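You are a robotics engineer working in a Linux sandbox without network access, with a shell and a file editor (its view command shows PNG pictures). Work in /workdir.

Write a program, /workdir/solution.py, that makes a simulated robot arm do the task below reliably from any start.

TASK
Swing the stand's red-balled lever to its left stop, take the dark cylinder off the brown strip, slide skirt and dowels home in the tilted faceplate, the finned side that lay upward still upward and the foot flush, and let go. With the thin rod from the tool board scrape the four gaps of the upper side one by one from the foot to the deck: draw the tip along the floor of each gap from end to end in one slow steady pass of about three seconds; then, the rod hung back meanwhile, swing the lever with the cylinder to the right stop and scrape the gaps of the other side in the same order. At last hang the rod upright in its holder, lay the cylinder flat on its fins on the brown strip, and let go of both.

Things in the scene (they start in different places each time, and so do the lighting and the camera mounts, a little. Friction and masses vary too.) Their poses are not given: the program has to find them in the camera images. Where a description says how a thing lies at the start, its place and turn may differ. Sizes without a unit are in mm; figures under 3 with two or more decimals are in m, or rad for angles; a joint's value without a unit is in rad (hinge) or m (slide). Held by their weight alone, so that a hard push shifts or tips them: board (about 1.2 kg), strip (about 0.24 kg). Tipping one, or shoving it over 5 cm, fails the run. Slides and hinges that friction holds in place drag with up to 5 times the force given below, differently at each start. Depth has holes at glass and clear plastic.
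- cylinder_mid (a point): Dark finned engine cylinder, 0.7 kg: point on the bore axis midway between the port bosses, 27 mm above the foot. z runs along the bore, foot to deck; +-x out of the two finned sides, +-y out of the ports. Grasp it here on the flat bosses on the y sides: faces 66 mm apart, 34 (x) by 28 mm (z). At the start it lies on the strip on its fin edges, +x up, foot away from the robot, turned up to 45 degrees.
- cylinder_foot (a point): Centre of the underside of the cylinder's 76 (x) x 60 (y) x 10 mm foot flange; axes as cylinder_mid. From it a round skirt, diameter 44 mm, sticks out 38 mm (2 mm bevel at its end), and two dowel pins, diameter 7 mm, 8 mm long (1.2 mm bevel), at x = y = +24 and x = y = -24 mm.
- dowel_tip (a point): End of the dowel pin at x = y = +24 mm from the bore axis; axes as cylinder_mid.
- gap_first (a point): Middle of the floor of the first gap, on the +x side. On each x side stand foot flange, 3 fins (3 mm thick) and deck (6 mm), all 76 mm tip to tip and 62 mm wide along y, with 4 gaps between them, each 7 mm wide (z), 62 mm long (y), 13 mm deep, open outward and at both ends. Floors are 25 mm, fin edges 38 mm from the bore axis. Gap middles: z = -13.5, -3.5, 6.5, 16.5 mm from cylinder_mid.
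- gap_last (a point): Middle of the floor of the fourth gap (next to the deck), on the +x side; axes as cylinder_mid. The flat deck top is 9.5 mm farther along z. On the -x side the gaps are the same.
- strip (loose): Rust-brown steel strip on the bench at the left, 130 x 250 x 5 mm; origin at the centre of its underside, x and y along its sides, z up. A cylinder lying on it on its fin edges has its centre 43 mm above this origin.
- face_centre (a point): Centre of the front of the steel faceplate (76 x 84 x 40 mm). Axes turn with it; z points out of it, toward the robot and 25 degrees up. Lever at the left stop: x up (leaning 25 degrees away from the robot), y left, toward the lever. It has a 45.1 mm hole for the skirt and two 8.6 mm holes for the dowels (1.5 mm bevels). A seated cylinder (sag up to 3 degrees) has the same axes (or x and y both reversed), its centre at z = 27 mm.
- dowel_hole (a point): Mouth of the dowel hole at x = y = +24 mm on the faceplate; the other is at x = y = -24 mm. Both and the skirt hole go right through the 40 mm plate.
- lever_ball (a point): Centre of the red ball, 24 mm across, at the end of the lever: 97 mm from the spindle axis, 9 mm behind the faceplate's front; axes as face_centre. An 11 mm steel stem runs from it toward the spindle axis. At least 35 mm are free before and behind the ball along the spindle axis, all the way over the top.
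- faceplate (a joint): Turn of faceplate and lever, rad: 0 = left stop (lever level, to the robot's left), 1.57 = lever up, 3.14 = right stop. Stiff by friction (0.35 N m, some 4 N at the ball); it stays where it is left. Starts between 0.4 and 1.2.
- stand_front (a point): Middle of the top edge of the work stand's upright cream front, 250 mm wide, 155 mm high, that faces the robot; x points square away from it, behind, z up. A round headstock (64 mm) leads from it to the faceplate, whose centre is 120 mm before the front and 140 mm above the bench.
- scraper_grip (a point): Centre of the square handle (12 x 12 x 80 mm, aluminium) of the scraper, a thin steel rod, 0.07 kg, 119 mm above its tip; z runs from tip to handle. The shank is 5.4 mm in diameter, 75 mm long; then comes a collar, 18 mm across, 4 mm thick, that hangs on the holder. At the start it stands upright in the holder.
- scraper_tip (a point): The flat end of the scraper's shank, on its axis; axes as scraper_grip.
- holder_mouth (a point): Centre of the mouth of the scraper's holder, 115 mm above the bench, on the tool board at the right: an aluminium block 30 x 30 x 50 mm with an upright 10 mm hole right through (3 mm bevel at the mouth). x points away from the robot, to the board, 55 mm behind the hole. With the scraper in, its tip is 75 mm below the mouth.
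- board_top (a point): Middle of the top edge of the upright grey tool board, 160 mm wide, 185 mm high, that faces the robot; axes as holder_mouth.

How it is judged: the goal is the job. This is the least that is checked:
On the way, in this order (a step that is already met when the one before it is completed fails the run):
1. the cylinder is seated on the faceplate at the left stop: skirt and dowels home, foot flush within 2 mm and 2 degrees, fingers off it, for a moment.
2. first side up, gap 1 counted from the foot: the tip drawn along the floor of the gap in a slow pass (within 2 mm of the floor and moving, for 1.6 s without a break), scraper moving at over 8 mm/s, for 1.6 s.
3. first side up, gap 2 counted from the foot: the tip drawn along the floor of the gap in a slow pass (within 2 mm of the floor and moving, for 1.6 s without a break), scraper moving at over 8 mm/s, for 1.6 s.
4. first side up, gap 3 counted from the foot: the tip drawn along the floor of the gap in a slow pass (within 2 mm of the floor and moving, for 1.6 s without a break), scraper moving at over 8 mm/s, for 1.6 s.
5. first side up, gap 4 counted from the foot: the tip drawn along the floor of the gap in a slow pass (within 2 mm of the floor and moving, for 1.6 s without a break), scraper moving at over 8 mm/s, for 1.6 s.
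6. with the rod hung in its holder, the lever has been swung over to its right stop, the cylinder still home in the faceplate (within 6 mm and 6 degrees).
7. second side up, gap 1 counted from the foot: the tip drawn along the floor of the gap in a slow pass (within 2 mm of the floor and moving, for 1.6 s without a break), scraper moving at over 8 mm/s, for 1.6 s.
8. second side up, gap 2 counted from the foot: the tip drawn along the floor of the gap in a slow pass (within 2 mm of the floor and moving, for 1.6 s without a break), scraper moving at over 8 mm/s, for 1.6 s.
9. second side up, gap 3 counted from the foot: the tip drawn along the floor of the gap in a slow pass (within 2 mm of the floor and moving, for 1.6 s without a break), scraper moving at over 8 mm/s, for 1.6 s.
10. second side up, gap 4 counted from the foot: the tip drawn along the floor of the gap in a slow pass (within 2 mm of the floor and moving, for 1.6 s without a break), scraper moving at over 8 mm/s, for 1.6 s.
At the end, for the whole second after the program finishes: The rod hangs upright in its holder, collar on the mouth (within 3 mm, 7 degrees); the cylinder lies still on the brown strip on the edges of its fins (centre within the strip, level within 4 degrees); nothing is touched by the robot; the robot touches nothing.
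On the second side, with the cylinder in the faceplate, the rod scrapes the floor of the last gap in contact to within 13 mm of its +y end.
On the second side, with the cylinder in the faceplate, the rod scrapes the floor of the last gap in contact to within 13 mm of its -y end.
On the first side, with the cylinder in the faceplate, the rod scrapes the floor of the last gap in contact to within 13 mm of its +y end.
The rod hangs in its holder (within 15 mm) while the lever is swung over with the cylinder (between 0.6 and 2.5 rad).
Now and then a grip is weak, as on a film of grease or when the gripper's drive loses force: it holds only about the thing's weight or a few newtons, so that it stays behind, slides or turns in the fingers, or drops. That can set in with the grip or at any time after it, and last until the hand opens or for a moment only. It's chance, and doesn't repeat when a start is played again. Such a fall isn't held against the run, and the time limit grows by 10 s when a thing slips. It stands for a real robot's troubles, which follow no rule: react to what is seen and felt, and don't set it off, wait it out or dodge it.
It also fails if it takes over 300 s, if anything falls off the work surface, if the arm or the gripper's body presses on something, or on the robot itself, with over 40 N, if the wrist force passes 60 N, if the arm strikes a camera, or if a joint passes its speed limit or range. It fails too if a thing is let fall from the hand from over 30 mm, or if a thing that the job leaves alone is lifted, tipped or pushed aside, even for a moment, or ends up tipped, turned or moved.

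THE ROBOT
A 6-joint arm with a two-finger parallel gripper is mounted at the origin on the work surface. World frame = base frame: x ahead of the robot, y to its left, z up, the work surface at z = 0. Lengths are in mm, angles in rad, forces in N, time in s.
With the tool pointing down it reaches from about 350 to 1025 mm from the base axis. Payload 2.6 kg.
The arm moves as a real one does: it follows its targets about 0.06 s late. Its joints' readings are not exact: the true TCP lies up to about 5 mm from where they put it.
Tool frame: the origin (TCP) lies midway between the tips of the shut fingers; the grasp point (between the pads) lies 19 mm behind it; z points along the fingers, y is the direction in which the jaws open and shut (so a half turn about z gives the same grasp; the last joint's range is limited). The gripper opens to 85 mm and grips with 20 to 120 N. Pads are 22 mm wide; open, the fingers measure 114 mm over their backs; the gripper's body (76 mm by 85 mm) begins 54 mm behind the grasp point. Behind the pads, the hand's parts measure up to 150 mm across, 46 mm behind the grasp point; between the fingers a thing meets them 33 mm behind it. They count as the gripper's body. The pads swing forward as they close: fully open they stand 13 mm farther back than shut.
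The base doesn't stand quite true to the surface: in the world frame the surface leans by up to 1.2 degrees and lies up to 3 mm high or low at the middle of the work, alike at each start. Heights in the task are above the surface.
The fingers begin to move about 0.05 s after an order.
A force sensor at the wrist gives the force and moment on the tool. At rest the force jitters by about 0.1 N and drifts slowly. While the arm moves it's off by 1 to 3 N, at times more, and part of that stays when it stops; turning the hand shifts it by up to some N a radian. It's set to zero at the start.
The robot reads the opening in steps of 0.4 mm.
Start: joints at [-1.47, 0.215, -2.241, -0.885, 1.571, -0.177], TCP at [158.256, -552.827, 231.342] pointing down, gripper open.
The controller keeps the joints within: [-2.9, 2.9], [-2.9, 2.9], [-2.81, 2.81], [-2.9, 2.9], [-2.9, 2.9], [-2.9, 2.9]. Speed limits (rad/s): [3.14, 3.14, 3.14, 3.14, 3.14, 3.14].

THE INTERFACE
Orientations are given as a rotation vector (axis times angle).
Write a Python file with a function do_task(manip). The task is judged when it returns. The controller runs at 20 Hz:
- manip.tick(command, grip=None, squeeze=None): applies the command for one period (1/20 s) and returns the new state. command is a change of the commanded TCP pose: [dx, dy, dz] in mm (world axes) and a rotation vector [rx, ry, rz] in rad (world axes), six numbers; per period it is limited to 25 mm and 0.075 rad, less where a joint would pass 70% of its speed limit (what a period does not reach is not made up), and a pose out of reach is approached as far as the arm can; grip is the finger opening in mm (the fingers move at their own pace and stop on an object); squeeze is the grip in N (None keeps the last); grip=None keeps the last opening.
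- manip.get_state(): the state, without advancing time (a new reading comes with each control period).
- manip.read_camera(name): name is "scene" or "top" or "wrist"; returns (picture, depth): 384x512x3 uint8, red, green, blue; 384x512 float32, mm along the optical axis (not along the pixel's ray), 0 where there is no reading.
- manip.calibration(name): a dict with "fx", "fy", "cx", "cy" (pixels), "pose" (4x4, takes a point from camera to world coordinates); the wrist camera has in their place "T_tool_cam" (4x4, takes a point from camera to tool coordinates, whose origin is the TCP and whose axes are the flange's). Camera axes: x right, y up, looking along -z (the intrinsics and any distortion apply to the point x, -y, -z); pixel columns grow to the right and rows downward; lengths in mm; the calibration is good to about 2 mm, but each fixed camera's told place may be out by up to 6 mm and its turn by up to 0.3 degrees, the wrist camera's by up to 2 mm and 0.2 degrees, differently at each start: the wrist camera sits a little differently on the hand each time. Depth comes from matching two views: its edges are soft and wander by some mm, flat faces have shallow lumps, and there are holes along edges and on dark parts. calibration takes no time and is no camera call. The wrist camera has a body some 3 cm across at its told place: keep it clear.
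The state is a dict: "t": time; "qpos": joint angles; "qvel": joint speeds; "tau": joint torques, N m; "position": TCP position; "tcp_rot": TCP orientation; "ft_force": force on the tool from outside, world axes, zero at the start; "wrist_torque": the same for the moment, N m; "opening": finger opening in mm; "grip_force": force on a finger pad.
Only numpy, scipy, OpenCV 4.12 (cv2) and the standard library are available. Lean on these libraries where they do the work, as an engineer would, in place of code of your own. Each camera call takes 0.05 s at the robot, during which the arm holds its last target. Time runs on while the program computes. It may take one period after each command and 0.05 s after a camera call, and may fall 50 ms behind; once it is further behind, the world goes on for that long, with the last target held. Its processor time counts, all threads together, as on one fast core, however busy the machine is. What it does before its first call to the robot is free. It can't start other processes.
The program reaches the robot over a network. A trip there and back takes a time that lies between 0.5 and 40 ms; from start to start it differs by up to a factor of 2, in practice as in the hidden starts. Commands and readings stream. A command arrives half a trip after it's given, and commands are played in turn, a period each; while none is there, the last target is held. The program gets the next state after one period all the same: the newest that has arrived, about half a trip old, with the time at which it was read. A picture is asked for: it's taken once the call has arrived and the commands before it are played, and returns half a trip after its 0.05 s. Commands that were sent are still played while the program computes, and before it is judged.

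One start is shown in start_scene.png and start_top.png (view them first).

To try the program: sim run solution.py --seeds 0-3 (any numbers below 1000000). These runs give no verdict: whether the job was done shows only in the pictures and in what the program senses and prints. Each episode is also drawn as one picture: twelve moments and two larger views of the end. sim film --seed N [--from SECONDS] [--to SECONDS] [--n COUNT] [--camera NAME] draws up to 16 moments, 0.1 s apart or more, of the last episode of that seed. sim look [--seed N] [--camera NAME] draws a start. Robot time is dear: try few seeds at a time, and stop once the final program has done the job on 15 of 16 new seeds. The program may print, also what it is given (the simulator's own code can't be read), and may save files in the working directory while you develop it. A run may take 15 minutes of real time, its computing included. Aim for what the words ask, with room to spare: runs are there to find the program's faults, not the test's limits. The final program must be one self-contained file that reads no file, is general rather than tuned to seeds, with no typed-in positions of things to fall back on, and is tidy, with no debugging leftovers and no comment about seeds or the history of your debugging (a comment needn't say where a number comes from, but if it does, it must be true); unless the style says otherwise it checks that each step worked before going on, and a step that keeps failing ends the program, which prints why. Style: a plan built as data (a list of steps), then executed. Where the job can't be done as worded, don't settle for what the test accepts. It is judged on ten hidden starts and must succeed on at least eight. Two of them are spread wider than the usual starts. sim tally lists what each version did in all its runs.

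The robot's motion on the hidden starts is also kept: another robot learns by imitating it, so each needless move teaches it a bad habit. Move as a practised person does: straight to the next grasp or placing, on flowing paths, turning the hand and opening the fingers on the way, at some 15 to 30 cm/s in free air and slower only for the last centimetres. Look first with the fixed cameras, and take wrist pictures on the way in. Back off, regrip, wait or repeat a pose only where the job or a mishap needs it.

View /workdir/start_scene.png

View /workdir/start_top.png

```bash
cd /workdir; ls -la; sim --help; sim run --help; sim film --help; sim look --help; nproc; python3 -c "import matplotlib; print(matplotlib.__version__)"
```

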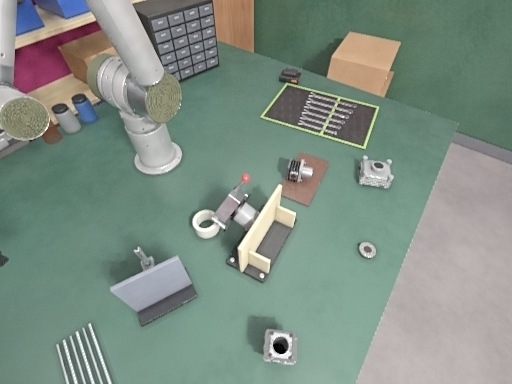

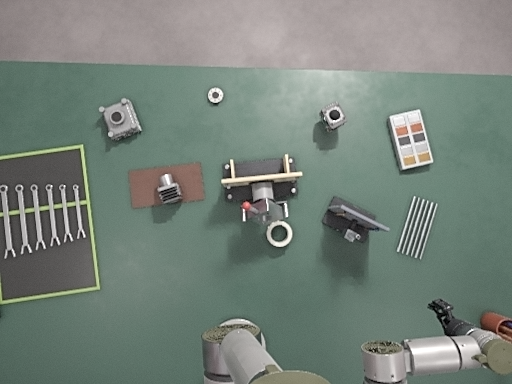

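```text
total 528
drwxr-xr-x  3 agent agent   4096 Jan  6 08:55 .
drwxr-xr-x 23 root  root    4096 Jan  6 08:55 ..
drwxr-xr-x  2 agent agent   4096 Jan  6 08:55 pics
-rw-r--r--  1 agent agent 262910 Jan  1  1970 start_scene.png
-rw-r--r--  1 agent agent 260495 Jan  1  1970 start_top.png
usage: sim [-h] {run,look,film,tally} ...

positional arguments:
  {run,look,film,tally}

options:
  -h, --help            show this help message and exit
usage: sim run [-h] [--seeds SEEDS] [--film] program

positional arguments:
  program

options:
  -h, --help     show this help message and exit
  --seeds SEEDS
  --film
usage: sim film [-h] [--seed SEED] [--from START] [--to STOP] [--n N]
                [--camera CAMERA]

options:
  -h, --help       show this help message and exit
  --seed SEED
  --from START
  --to STOP
  --n N
  --camera CAMERA
usage: sim look [-h] [--seed SEED] [--camera CAMERA]

options:
  -h, --help       show this help message and exit
  --seed SEED
  --camera CAMERA
4
Traceback (most recent call last):
  File "<string>", line 1, in <module>
    import matplotlib; print(matplotlib.__version__)
    ^^^^^^^^^^^^^^^^^
ModuleNotFoundError: No module named 'matplotlib'
```

```bash
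cd /workdir; mkdir -p dev data; cat > dev/probe.py <<'E'
import numpy as np, pickle, time, os
def do_task(m):
    d={}
    for n in ("scene","top","wrist"):
        d[n]=(m.read_camera(n), m.calibration(n))
    d['top2']=(m.read_camera('top'),m.calibration('top'))
    d['state']=m.get_state()
    print(d['state'])
    for n in ("scene","top","wrist"): print(n,d[n][1])
    k=len([f for f in os.listdir('/workdir/data') if f.startswith('p')])
    pickle.dump(d,open('/workdir/data/p%d_%d.pkl'%(k,int(d['top'][0][0].sum()%10000)),'wb'))
E
time sim run dev/probe.py --seeds 0-1; ls data pics; python3 -V
```

```text
seed 0: ran (1.62 s)
  peaks (forces smoothed over 0.04 s; joint_speed as a share of its limit): {'wrist_N': 0.06, 'joint_speed': 0.0}
  printed:
    {'t': 0.3083, 'qpos': array([-1.46941075,  0.21500508, -2.24092833, -0.88052844,  1.57083617,
           -0.17750512]), 'qvel': array([-6.53193385e-04, -8.44276145e-06, -3.41044471e-04,  9.51821060e-04,
            2.35872959e-04, -1.12085810e-04]), 'tau': array([-3.33351638e-01, -5.70831236e+01,  3.13248905e+01, -6.58162668e+00,
           -8.97331644e-03, -2.15008875e-03]), 'position': array([ 158.199261  , -551.68774733,  230.23268239]), 'tcp_rot': array([-2.50592111,  1.88905838,  0.00486924]), 'ft_force': array([ 0.01231576, -0.14402112, -0.03484914]), 'wrist_torque': array([-0.0088682 ,  0.00145887, -0.00529828]), 'grip_force': 0.0, 'opening': 85.426}
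    scene {'fx': 269.74238063632015, 'fy': 269.74238063632015, 'cx': 256.3454189545451, 'cy': 191.9630472608751, 'pose': array([[ 8.32757279e-01, -4.55842393e-01,  3.14202208e-01,
             7.74629518e+02],
           [ 5.53567066e-01,  6.76468475e-01, -4.85750867e-01,
            -4.30563401e+02],
           [ 8.87794879e-03,  5.78444565e-01,  8.15673383e-01,
             8.21059292e+02],
           [ 0.00000000e+00,  0.00000000e+00,  0.00000000e+00,
             1.00000000e+00]])}
    top {'fx': 374.3102843544235, 'fy': 374.3102843544235, 'cx': 252.68762388511405, 'cy': 190.08926841426955, 'pose': array([[-7.35536776e-03,  9.97236786e-01, -7.39235481e-02,
             4.40980286e+02],
           [-9.99970895e-01, -7.48505035e-03, -1.47738946e-03,
            -4.04659560e+01],
           [-2.02662860e-03,  7.39105299e-02,  9.97262817e-01,
             1.28459080e+03],
           [ 0.00000000e+00,  0.00000000e+00,  0.00000000e+00,
             1.00000000e+00]])}
    wrist {'fx': 279.1067181647879, 'fy': 279.1067181647879, 'cx': 251.14599631081077, 'cy': 190.97500541922633, 'T_tool_cam': array([[ 2.57118395e-04,  9.44631105e-01,  3.28134133e-01,
             8.41512415e+01],
           [ 9.99999914e-01, -1.35861547e-04, -3.92459413e-04,
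             1.28942970e+01],
           [-3.26148558e-04,  3.28134206e-01, -9.44631058e-01,
            -1.44123801e+02],
           [ 0.00000000e+00,  0.00000000e+00,  0.00000000e+00,
             1.00000000e+00]])}
seed 1: ran (1.62 s)
  peaks (forces smoothed over 0.04 s; joint_speed as a share of its limit): {'wrist_N': 0.06, 'joint_speed': 0.0}
  printed:
    {'t': 0.3083, 'qpos': array([-1.46939683,  0.21499983, -2.24093429, -0.8805268 ,  1.57083062,
           -0.17748455]), 'qvel': array([-3.10564580e-04, -3.90616062e-04,  7.38094330e-05,  6.32106800e-04,
            2.51824108e-04, -1.75369729e-04]), 'tau': array([-3.27770290e-01, -5.70816094e+01,  3.13249505e+01, -6.57672415e+00,
           -9.97623111e-03,  5.35240495e-03]), 'position': array([ 158.20531812, -551.68265442,  230.23246322]), 'tcp_rot': array([-2.50591651,  1.88906796,  0.00487823]), 'ft_force': array([-0.039188  ,  0.2048449 , -0.07583457]), 'wrist_torque': array([ 7.80855808e-03,  9.69007486e-05, -4.95292921e-03]), 'grip_force': 0.0, 'opening': 85.426}
    scene {'fx': 269.74238063632015, 'fy': 269.74238063632015, 'cx': 256.3454189545451, 'cy': 191.9630472608751, 'pose': array([[ 8.44725512e-01, -4.27614094e-01,  3.21846231e-01,
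             7.77706898e+02],
           [ 5.34990296e-01,  6.57830939e-01, -5.30135679e-01,
            -4.51819220e+02],
           [ 1.49730794e-02,  6.20003743e-01,  7.84455968e-01,
             7.82618687e+02],
           [ 0.00000000e+00,  0.00000000e+00,  0.00000000e+00,
             1.00000000e+00]])}
    top {'fx': 374.3102843544235, 'fy': 374.3102843544235, 'cx': 252.68762388511405, 'cy': 190.08926841426955, 'pose': array([[-2.01138396e-02,  9.96276087e-01, -8.38414676e-02,
             4.23318885e+02],
           [-9.99776377e-01, -2.05901984e-02, -4.82077189e-03,
            -2.99798333e+01],
           [-6.52913221e-03,  8.37257545e-02,  9.96467445e-01,
             1.30556350e+03],
           [ 0.00000000e+00,  0.00000000e+00,  0.00000000e+00,
             1.00000000e+00]])}
    wrist {'fx': 279.1067181647879, 'fy': 279.1067181647879, 'cx': 251.14599631081077, 'cy': 190.97500541922633, 'T_tool_cam': array([[ 2.57118395e-04,  9.44631105e-01,  3.28134133e-01,
             8.41510485e+01],
           [ 9.99999914e-01, -1.35861547e-04, -3.92459413e-04,
             1.28972394e+01],
           [-3.26148558e-04,  3.28134206e-01, -9.44631058e-01,
            -1.44125078e+02],
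           [ 0.00000000e+00,  0.00000000e+00,  0.00000000e+00,
             1.00000000e+00]])}
2 run
data:
p0_2811.pkl
p1_3958.pkl

pics:
Python 3.13.15

real	0m6.548s
user	0m0.025s
sys	0m0.024s
```

```bash
cd /workdir; sim run dev/probe.py --seeds 2-11 >/dev/null; ls data; cat > dev/v.py <<'E'
import numpy as np, pickle, cv2, glob
def load(k): return pickle.load(open(glob.glob('/workdir/data/p%d_*.pkl'%k)[0],'rb'))
def cloud(dep,c,T=None):
    T=c['pose'] if T is None else T
    v,u=np.mgrid[:384,:512]
    P=np.stack([(u-c['cx'])/c['fx']*dep,-(v-c['cy'])/c['fy']*dep,-dep],-1)
    return P@T[:3,:3].T+T[:3,3]
def hm(P,dep,lo=-10,hi=220):
    h=cv2.applyColorMap(np.clip((P[...,2]-lo)/(hi-lo)*255,0,255).astype(np.uint8),cv2.COLORMAP_TURBO); h[dep==0]=0; return h
if __name__=='__main__':
    rows=[]
    for k in range(12):
        d=load(k); (im,dep),c=d['top']
        rows.append(cv2.resize(im[110:300,80:440,::-1],None,fx=1.5,fy=1.5,interpolation=cv2.INTER_CUBIC))
    cv2.imwrite('pics/a.png',np.vstack([np.hstack(rows[i:i+3]) for i in range(0,12,3)]))
    d=load(0); o=[]
    for n,(r0,c0) in (('top',(120,110)),('scene',(140,90))):
        (im,dep),c=d[n]; P=cloud(dep,c)
        f=lambda x:cv2.resize(x[r0:r0+190,c0:c0+290],None,fx=3,fy=3,interpolation=cv2.INTER_NEAREST)
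        o.append(np.hstack([f(im[...,::-1]),f(hm(P,dep))]))
    cv2.imwrite('pics/b.png',np.vstack(o))
E
python3 dev/v.py
```

View /workdir/pics/a.png

View /workdir/pics/b.png

```text
p0_2811.pkl
p10_2150.pkl
p11_2796.pkl
p1_3958.pkl
p2_2640.pkl
p3_5688.pkl
p4_7395.pkl
p5_3357.pkl
p6_3513.pkl
p7_2432.pkl
p8_3415.pkl
p9_6465.pkl
```

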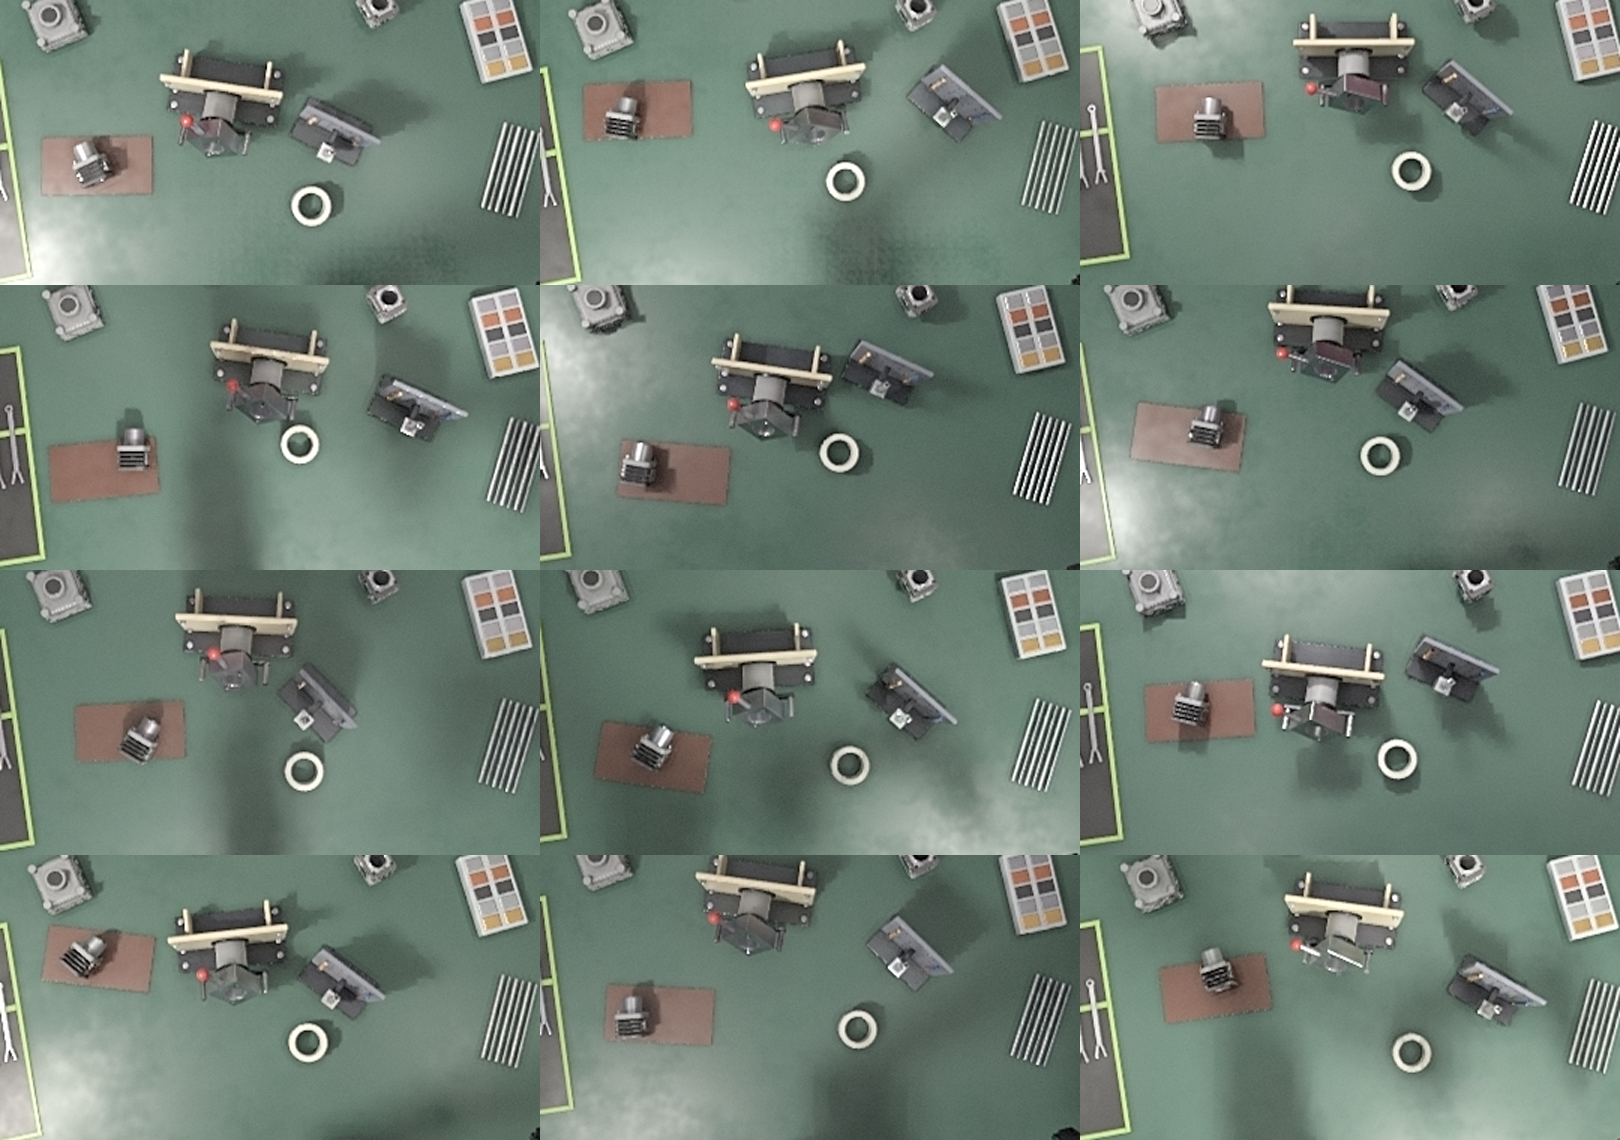

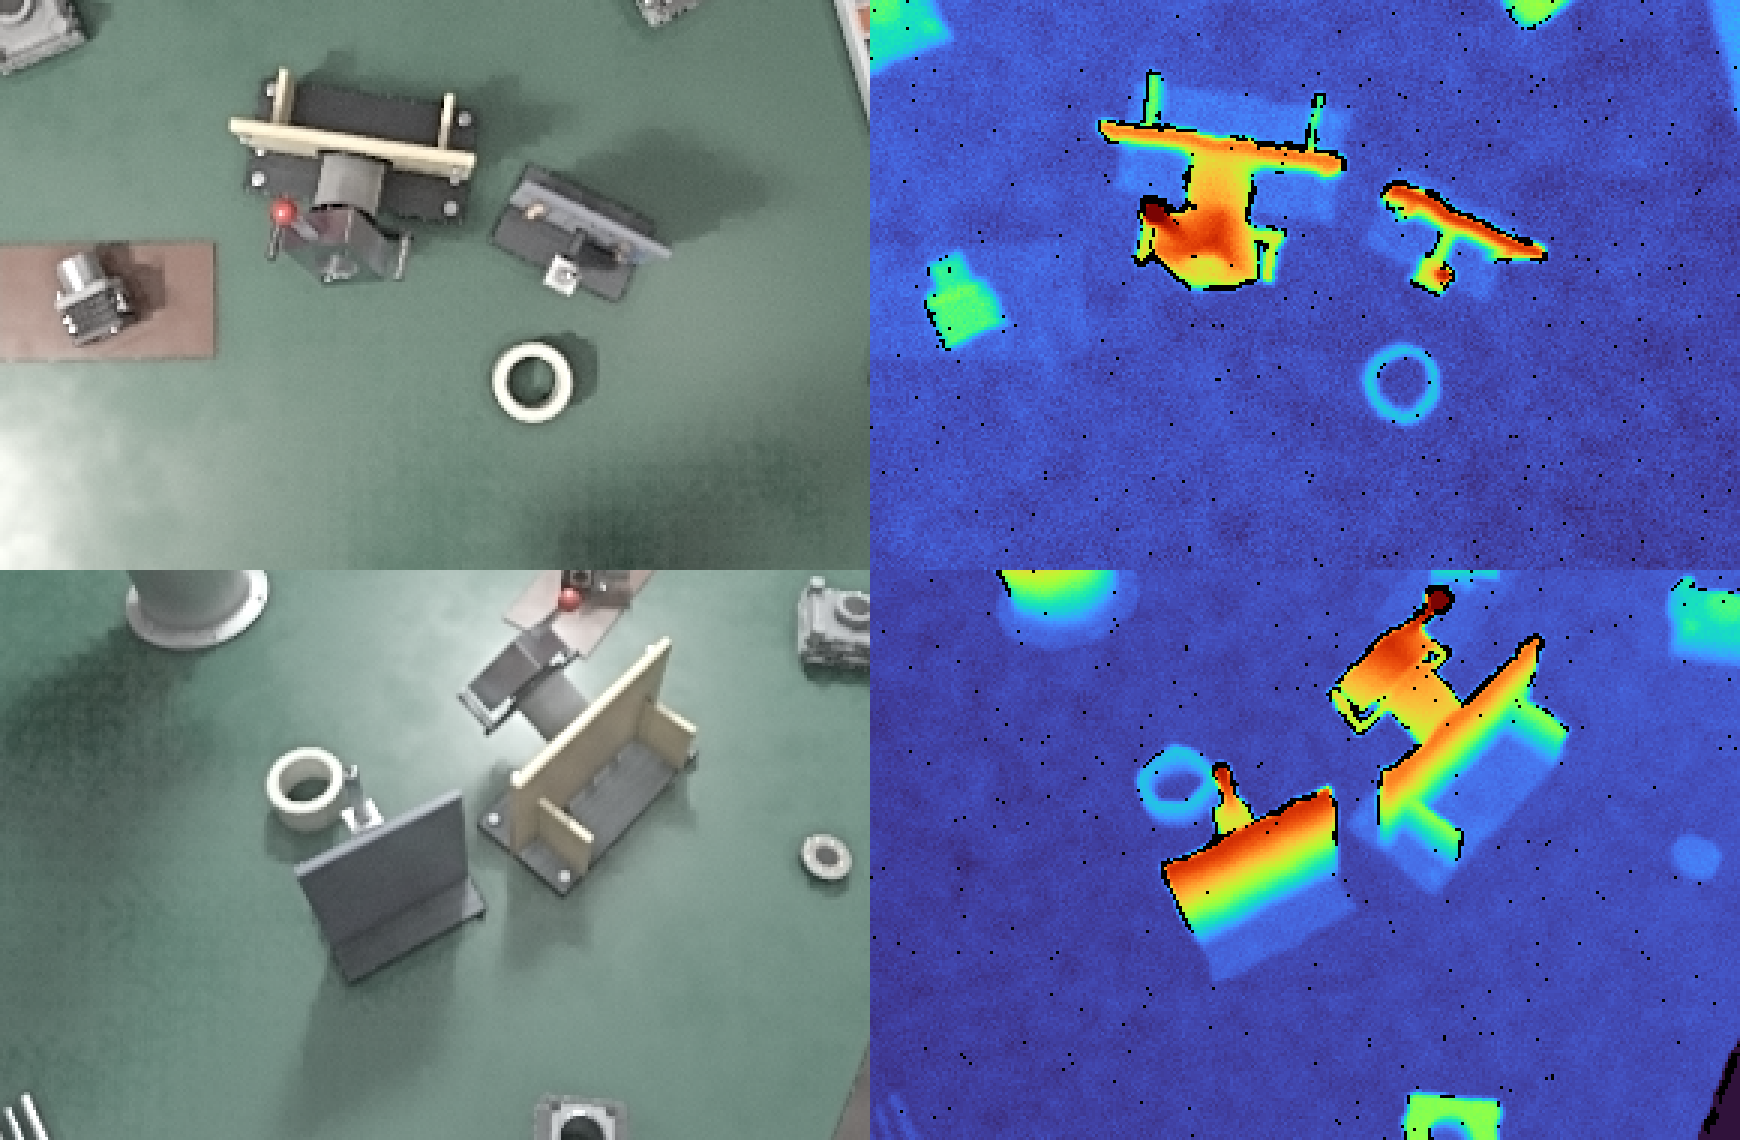

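```bash
cd /workdir; cat > dev/coarse.py <<'E'
import numpy as np, cv2
from scipy.spatial.transform import Rotation as Rot
def cloud(dep,c,T):
    v,u=np.mgrid[:384,:512]
    P=np.stack([(u-c['cx'])/c['fx']*dep,-(v-c['cy'])/c['fy']*dep,-dep],-1)
    return P@T[:3,:3].T+T[:3,3]
def blobs(mask,minpx=5):
    n,lab,st,_=cv2.connectedComponentsWithStats(mask.astype(np.uint8))
    return [lab==i for i in np.argsort(-st[:,4]) if i>0 and st[i,4]>=minpx]
def coarse(im,dep,c):
    P=cloud(dep,c,c['pose']); ok=dep>0
    work=ok&(P[...,0]>250)&(P[...,0]<950)&(abs(P[...,1])<620)
    Q=P[work&(abs(P[...,2])<25)][::7]
    for tol in (25,8,4,4):
        A=np.c_[Q[:,:2],np.ones(len(Q))]; k=np.linalg.lstsq(A,Q[:,2],rcond=None)[0]; Q=Q[abs(A@k-Q[:,2])<tol]
    H=P[...,2]-P[...,:2]@k[:2]-k[2]
    r,g,b=[im[...,i].astype(float) for i in range(3)]
    out={'plane':k}
    def line(m):
        X=P[m][:,:2]; mu=X.mean(0); d=np.linalg.svd(X-mu,full_matrices=False)[2][0]; d*=np.sign(d[1]); s=(X-mu)@d
        return mu+d*(s.min()+s.max())/2, np.arctan2(-d[0],d[1]), np.ptp(s), np.median(H[m])
    out['stand']=line(blobs(work&(abs(H-155)<15)&(r>1.12*b)&(g>1.08*b)&(r<1.3*g))[0])
    m=blobs(work&(H>100)&(r>1.6*g)&(r>90))[0]; out['ball']=np.median(P[m],0)
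    out['board']=[line(m) for m in blobs(work&(abs(H-185)<15),25)]
    m=blobs(work&(abs(H-5)<10)&(r>1.1*g)&(r>1.1*b))[0]
    out['strip']=cv2.minAreaRect(P[m][:,:2].astype(np.float32))
    cs=[m for m in blobs(work&(H>45)&(H<95),100) if np.linalg.norm(P[m][:,:2].mean(0)-out['strip'][0])<140]
    out['cyl']=P[cs[0]].mean(0)
    return out
if __name__=='__main__':
    from v import load
    np.set_printoptions(precision=3,suppress=True)
    for k in range(12):
        (im,dep),c=load(k)['top']; print(k,coarse(im,dep,c))
E
cd dev; python3 coarse.py | sed 's/np.float64//g;s/array//g'
cat > explore.py <<'E'
import sys; sys.path.insert(0,'/workdir/dev')
import pickle, os
E
cat coarse.py | sed '/^if __name__/,$d' >> explore.py; cat >> explore.py <<'E'
def do_task(m):
    (im,dep),c=m.read_camera('top'),m.calibration('top'); o=coarse(im,dep,c)
    s=m.get_state(); cur=[s['position'].copy(),Rot.from_rotvec(s['tcp_rot'])]; log=[]; shots=[]
    def go(p,R):
        p0,R0=cur; rv=(R*R0.inv()).as_rotvec(); n=int(max(np.linalg.norm(p-p0)/9,np.linalg.norm(rv)/0.03,8))
        for i in range(1,n+1):
            u=i/n; u=u*u*(3-2*u); q=p0+(p-p0)*u; Q=Rot.from_rotvec(rv*u)*R0
            st=m.tick(np.r_[q-cur[0],(Q*cur[1].inv()).as_rotvec()]); cur[:]=q,Q; log.append((q,Q.as_rotvec(),st))
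        for i in range(8): st=m.tick(np.zeros(6)); log.append((q,Q.as_rotvec(),st))
        shots.append((m.read_camera('wrist'),m.get_state()))
    def R_(yaw,pitch=0,spin=0): return Rot.from_euler('z',yaw)*Rot.from_euler('y',pitch)*Rot.from_euler('x',np.pi)*Rot.from_euler('z',spin)
    sc,yaw=o['stand'][:2]; S=Rot.from_euler('z',yaw); F=np.r_[sc,0]+S.apply([-127,0,140])
    b=min(o['board'],key=lambda l:abs(l[2]-165)); Hm=np.r_[b[0],0]+Rot.from_euler('z',b[1]).apply([-60,0,115])
    t=np.radians(25); h=np.pi/2
    go(Hm+[0,0,150],R_(b[1]))
    go(Hm+[0,0,150],R_(b[1],0,-h))
    go(F+S.apply([-130,0,130]),R_(yaw,-0.3))
    go(F+S.apply([-80,30,140]),R_(yaw,0,-h))
    go(F+S.apply([30,30,150]),R_(yaw,t,-h))
    go(F+S.apply([-60,0,120]),R_(yaw,t,0))
    go(F+S.apply([-90,110,110]),R_(yaw,0,0))
    go(o['cyl']+[0,0,140],R_(0))
    go(o['cyl']+[0,0,70],R_(0))
    k=len([f for f in os.listdir('/workdir/data') if f.startswith('e')])
    pickle.dump(dict(log=log,shots=shots,cal=m.calibration('wrist'),o=o),open('/workdir/data/e%d.pkl'%k,'wb'))
E
cd ..; sim run dev/explore.py --seeds 0-1
cat > dev/v2.py <<'E'
from v import *
from scipy.spatial.transform import Rotation as Rot
import sys
d=pickle.load(open('/workdir/data/e%s.pkl'%sys.argv[1],'rb')); a=[];b=[]
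for (im,dep),s in d['shots']:
    T=np.eye(4);T[:3,:3]=Rot.from_rotvec(s['tcp_rot']).as_matrix();T[:3,3]=s['position']
    a.append(im[...,::-1]); b.append(hm(cloud(dep,d['cal'],T@d['cal']['T_tool_cam']),dep))
for n,x in (('a',a),('b',b)): cv2.imwrite('/workdir/pics/%s.png'%n,np.vstack([np.hstack(x[i:i+3]) for i in range(0,9,3)]))
E
python3 dev/v2.py 0
```

View /workdir/pics/a.png

View /workdir/pics/b.png

```text
0 {'plane': ([0.004, 0.007, 8.472]), 'stand': (([591.735,  36.738]), (-0.1616192579613269), (235.53825727530312), (148.74206443557955)), 'ball': ([520.167,  95.595, 227.304]), 'board': [(([502.219,  72.414]), (-0.1798065391825005), (87.26164722474569), (175.2991183553982)), (([ 511.55 , -201.669]), (-0.45022475184956756), (153.49808715077825), (177.19563338653506))], 'strip': ((437.854736328125, 274.6896057128906), (136.7118682861328, 118.33527374267578), 89.51007843017578), 'cyl': ([434.052, 325.024,  79.108])}
1 {'plane': ([ 0.005,  0.01 , -5.012]), 'stand': (([611.717, -38.726]), (0.14802148471544718), (239.3509625955206), (148.72010580171346)), 'ball': ([512.04 ,  22.42 , 188.414]), 'board': [(([ 567.977, -370.332]), (-0.7572153553101971), (151.79886939659542), (177.3751527187186)), (([519.448, -42.387]), (-1.4762470847802247), (42.29442866685866), (177.0588436985294)), (([507.951,  12.535]), (-0.12788637424113974), (39.428010144504654), (184.4375476348107))], 'strip': ((566.4344482421875, 353.98095703125), (125.02645111083984, 248.27659606933594), 0.3354280889034271), 'cyl': ([536.86 , 372.401,  66.215])}
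2 {'plane': ([0.006, 0.002, 1.915]), 'stand': (([663.279, -41.742]), (0.013277782097947782), (236.9620351710682), (148.73156083316366)), 'ball': ([562.471,  43.646, 188.106]), 'board': [(([ 572.251, -296.138]), (-0.6791069957488705), (150.4055568363759), (178.0399633096642)), (([568.346, -33.481]), (-0.7069758242179358), (45.38494860322585), (174.93668193508108))], 'strip': ((524.3756713867188, 292.40643310546875), (123.16451263427734, 244.41592407226562), 3.684400796890259), 'cyl': ([500.437, 276.88 ,  69.797])}
3 {'plane': ([ 0.004,  0.005, -5.152]), 'stand': (([634.399, -39.95 ]), (-0.132800028881091), (238.74700037783495), (148.7129128133296)), 'ball': ([557.113,  35.297, 204.586]), 'board': [(([544.927,  -7.495]), (-0.028824041577559474), (69.74910389073379), (177.09212759690405)), (([ 541.358, -360.192]), (-0.41476445718166877), (150.32633064899997), (177.30454995138462))], 'strip': ((386.8721618652344, 345.37091064453125), (127.11090087890625, 249.94552612304688), 6.043654441833496), 'cyl': ([426.322, 263.121,  63.814])}
4 {'plane': ([0.008, 0.006, 1.635]), 'stand': (([597.495,  20.841]), (-0.13558261154007467), (236.7614150580232), (148.9855946156327)), 'ball': ([520.288,  92.023, 213.206]), 'board': [(([507.573,  61.027]), (-0.14612847694899417), (91.50258898746245), (176.0640846616999)), (([ 620.893, -231.725]), (-0.41972720617153214), (152.68558948655354), (177.05688246729272))], 'strip': ((380.97674560546875, 245.75), (244.2327880859375, 125.478515625), 85.77921295166016), 'cyl': ([390.129, 312.654,  73.285])}
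5 {'plane': ([ 0.006,  0.005, -4.413]), 'stand': (([709.28 , -15.789]), (-0.07054244870142379), (233.90936905647845), (149.42792380999344)), 'ball': ([618.29 ,  76.524, 174.147]), 'board': [(([ 545.01 , -214.797]), (-0.6251975318666039), (146.64701858672265), (177.41642764083605)), (([612.169,   0.69 ]), (-0.4406612124234457), (48.451756238042385), (175.62502704886666))], 'strip': ((455.9716491699219, 308.30859375), (235.7295379638672, 122.00890350341797), 82.63762664794922), 'cyl': ([471.104, 257.555,  64.57 ])}
6 {'plane': ([0.007, 0.001, 3.782]), 'stand': (([669.109,   7.378]), (-0.04553950268140527), (238.0995662957918), (148.3069962821457)), 'ball': ([594.343,  47.213, 225.201]), 'board': [(([575.712,  19.387]), (-0.15954612507268143), (65.33917302209018), (175.64461640126444)), (([ 508.388, -176.207]), (-0.805202554102457), (152.18546029732354), (176.9166683854031))], 'strip': ((438.1446838378906, 255.06614685058594), (124.92791748046875, 244.03445434570312), 3.02409029006958), 'cyl': ([414.155, 219.245,  72.631])}
7 {'plane': ([ 0.005,  0.005, -3.327]), 'stand': (([585.627,  47.633]), (0.08102698429768714), (235.44921937970943), (149.0106120182284)), 'ball': ([502.253,  87.458, 215.746]), 'board': [(([491.173,  45.949]), (0.22009354816788068), (55.16727698111381), (176.58601826628674)), (([ 510.82 , -297.348]), (-0.6925835111458494), (153.3154760987421), (178.38830903700253))], 'strip': ((368.6705627441406, 283.60772705078125), (246.59141540527344, 126.32270812988281), 82.85545349121094), 'cyl': ([387.967, 271.364,  66.972])}
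8 {'plane': ([ 0.01 ,  0.004, -8.649]), 'stand': (([556.373,  18.976]), (-0.09649647729110769), (235.96068296523976), (149.21367667184603)), 'ball': ([471.447, 103.52 , 186.524]), 'board': [(([ 590.883, -255.355]), (-0.38300404731047943), (149.82056966811496), (179.40501893806186)), (([462.12 ,  32.781]), (-0.3724046710227072), (43.79808697259732), (176.77138042944458)), (([470.215,  98.063]), (-0.4454924034975556), (36.91428305743423), (189.17872593695503))], 'strip': ((476.8897705078125, 309.41253662109375), (126.7428970336914, 248.8682861328125), 5.2908101081848145), 'cyl': ([482.976, 315.756,  62.167])}
9 {'plane': ([ 0.008,  0.005, -5.151]), 'stand': (([617.354,  32.381]), (0.09182711226262662), (237.41249257315633), (149.69433429447764)), 'ball': ([531.465,  78.212, 210.948]), 'board': [(([521.528,  47.741]), (0.14395708472886437), (85.41480402256596), (177.1760147150074)), (([ 525.264, -217.103]), (-0.7013559465477189), (148.60311486485546), (176.85930132626083))], 'strip': ((594.4736328125, 343.98785400390625), (246.25177001953125, 125.1654052734375), 82.03075408935547), 'cyl': ([589.938, 362.496,  68.45 ])}
10 {'plane': ([ 0.005,  0.009, -2.249]), 'stand': (([686.455,  53.948]), (-0.14156917730766821), (238.7997326380706), (149.03936036595164)), 'ball': ([610.032, 131.929, 205.557]), 'board': [(([ 566.371, -289.306]), (-0.7412068540115329), (148.20599175578178), (176.97632507141134)), (([589.537,  72.053]), (0.49321328176278867), (42.4548256158527), (174.58520724949813)), (([600.615, 118.376]), (-0.5569130742099174), (40.111463579551355), (179.17699191262182))], 'strip': ((407.0560302734375, 282.3820495605469), (243.1611785888672, 122.86832427978516), 88.38374328613281), 'cyl': ([394.126, 327.438,  68.996])}
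11 {'plane': ([ 0.003,  0.004, -1.063]), 'stand': (([662.602, -27.035]), (-0.14611716067127045), (233.12066661465582), (149.73905387891685)), 'ball': ([584.884,  71.319, 189.848]), 'board': [(([ 495.91, -360.83]), (-0.5242521642007772), (155.30125473067847), (178.09410674616095)), (([568.343,  -7.821]), (-0.7141590266239426), (47.953229616293946), (175.5154385522519)), (([581.848,  69.579]), (-0.11881557243976189), (18.56938067398472), (185.60345021578064))], 'strip': ((504.24810791015625, 276.6722106933594), (126.67974090576172, 247.1689453125), 7.901662349700928), 'cyl': ([535.365, 260.611,  68.837])}
seed 0: ran (21.08 s, 0.05 s of it while the program computed)
  peaks (forces smoothed over 0.04 s; joint_speed as a share of its limit): {'wrist_N': 4.24, 'joint_speed': 0.47}
seed 1: ran (21.43 s, 0.06 s of it while the program computed)
  peaks (forces smoothed over 0.04 s; joint_speed as a share of its limit): {'wrist_N': 3.9, 'joint_speed': 0.44}
seed 0 drawn, picture: /workdir/pics/film_14_0.png
seed 1 drawn, picture: /workdir/pics/film_14_1.png
2 run
```

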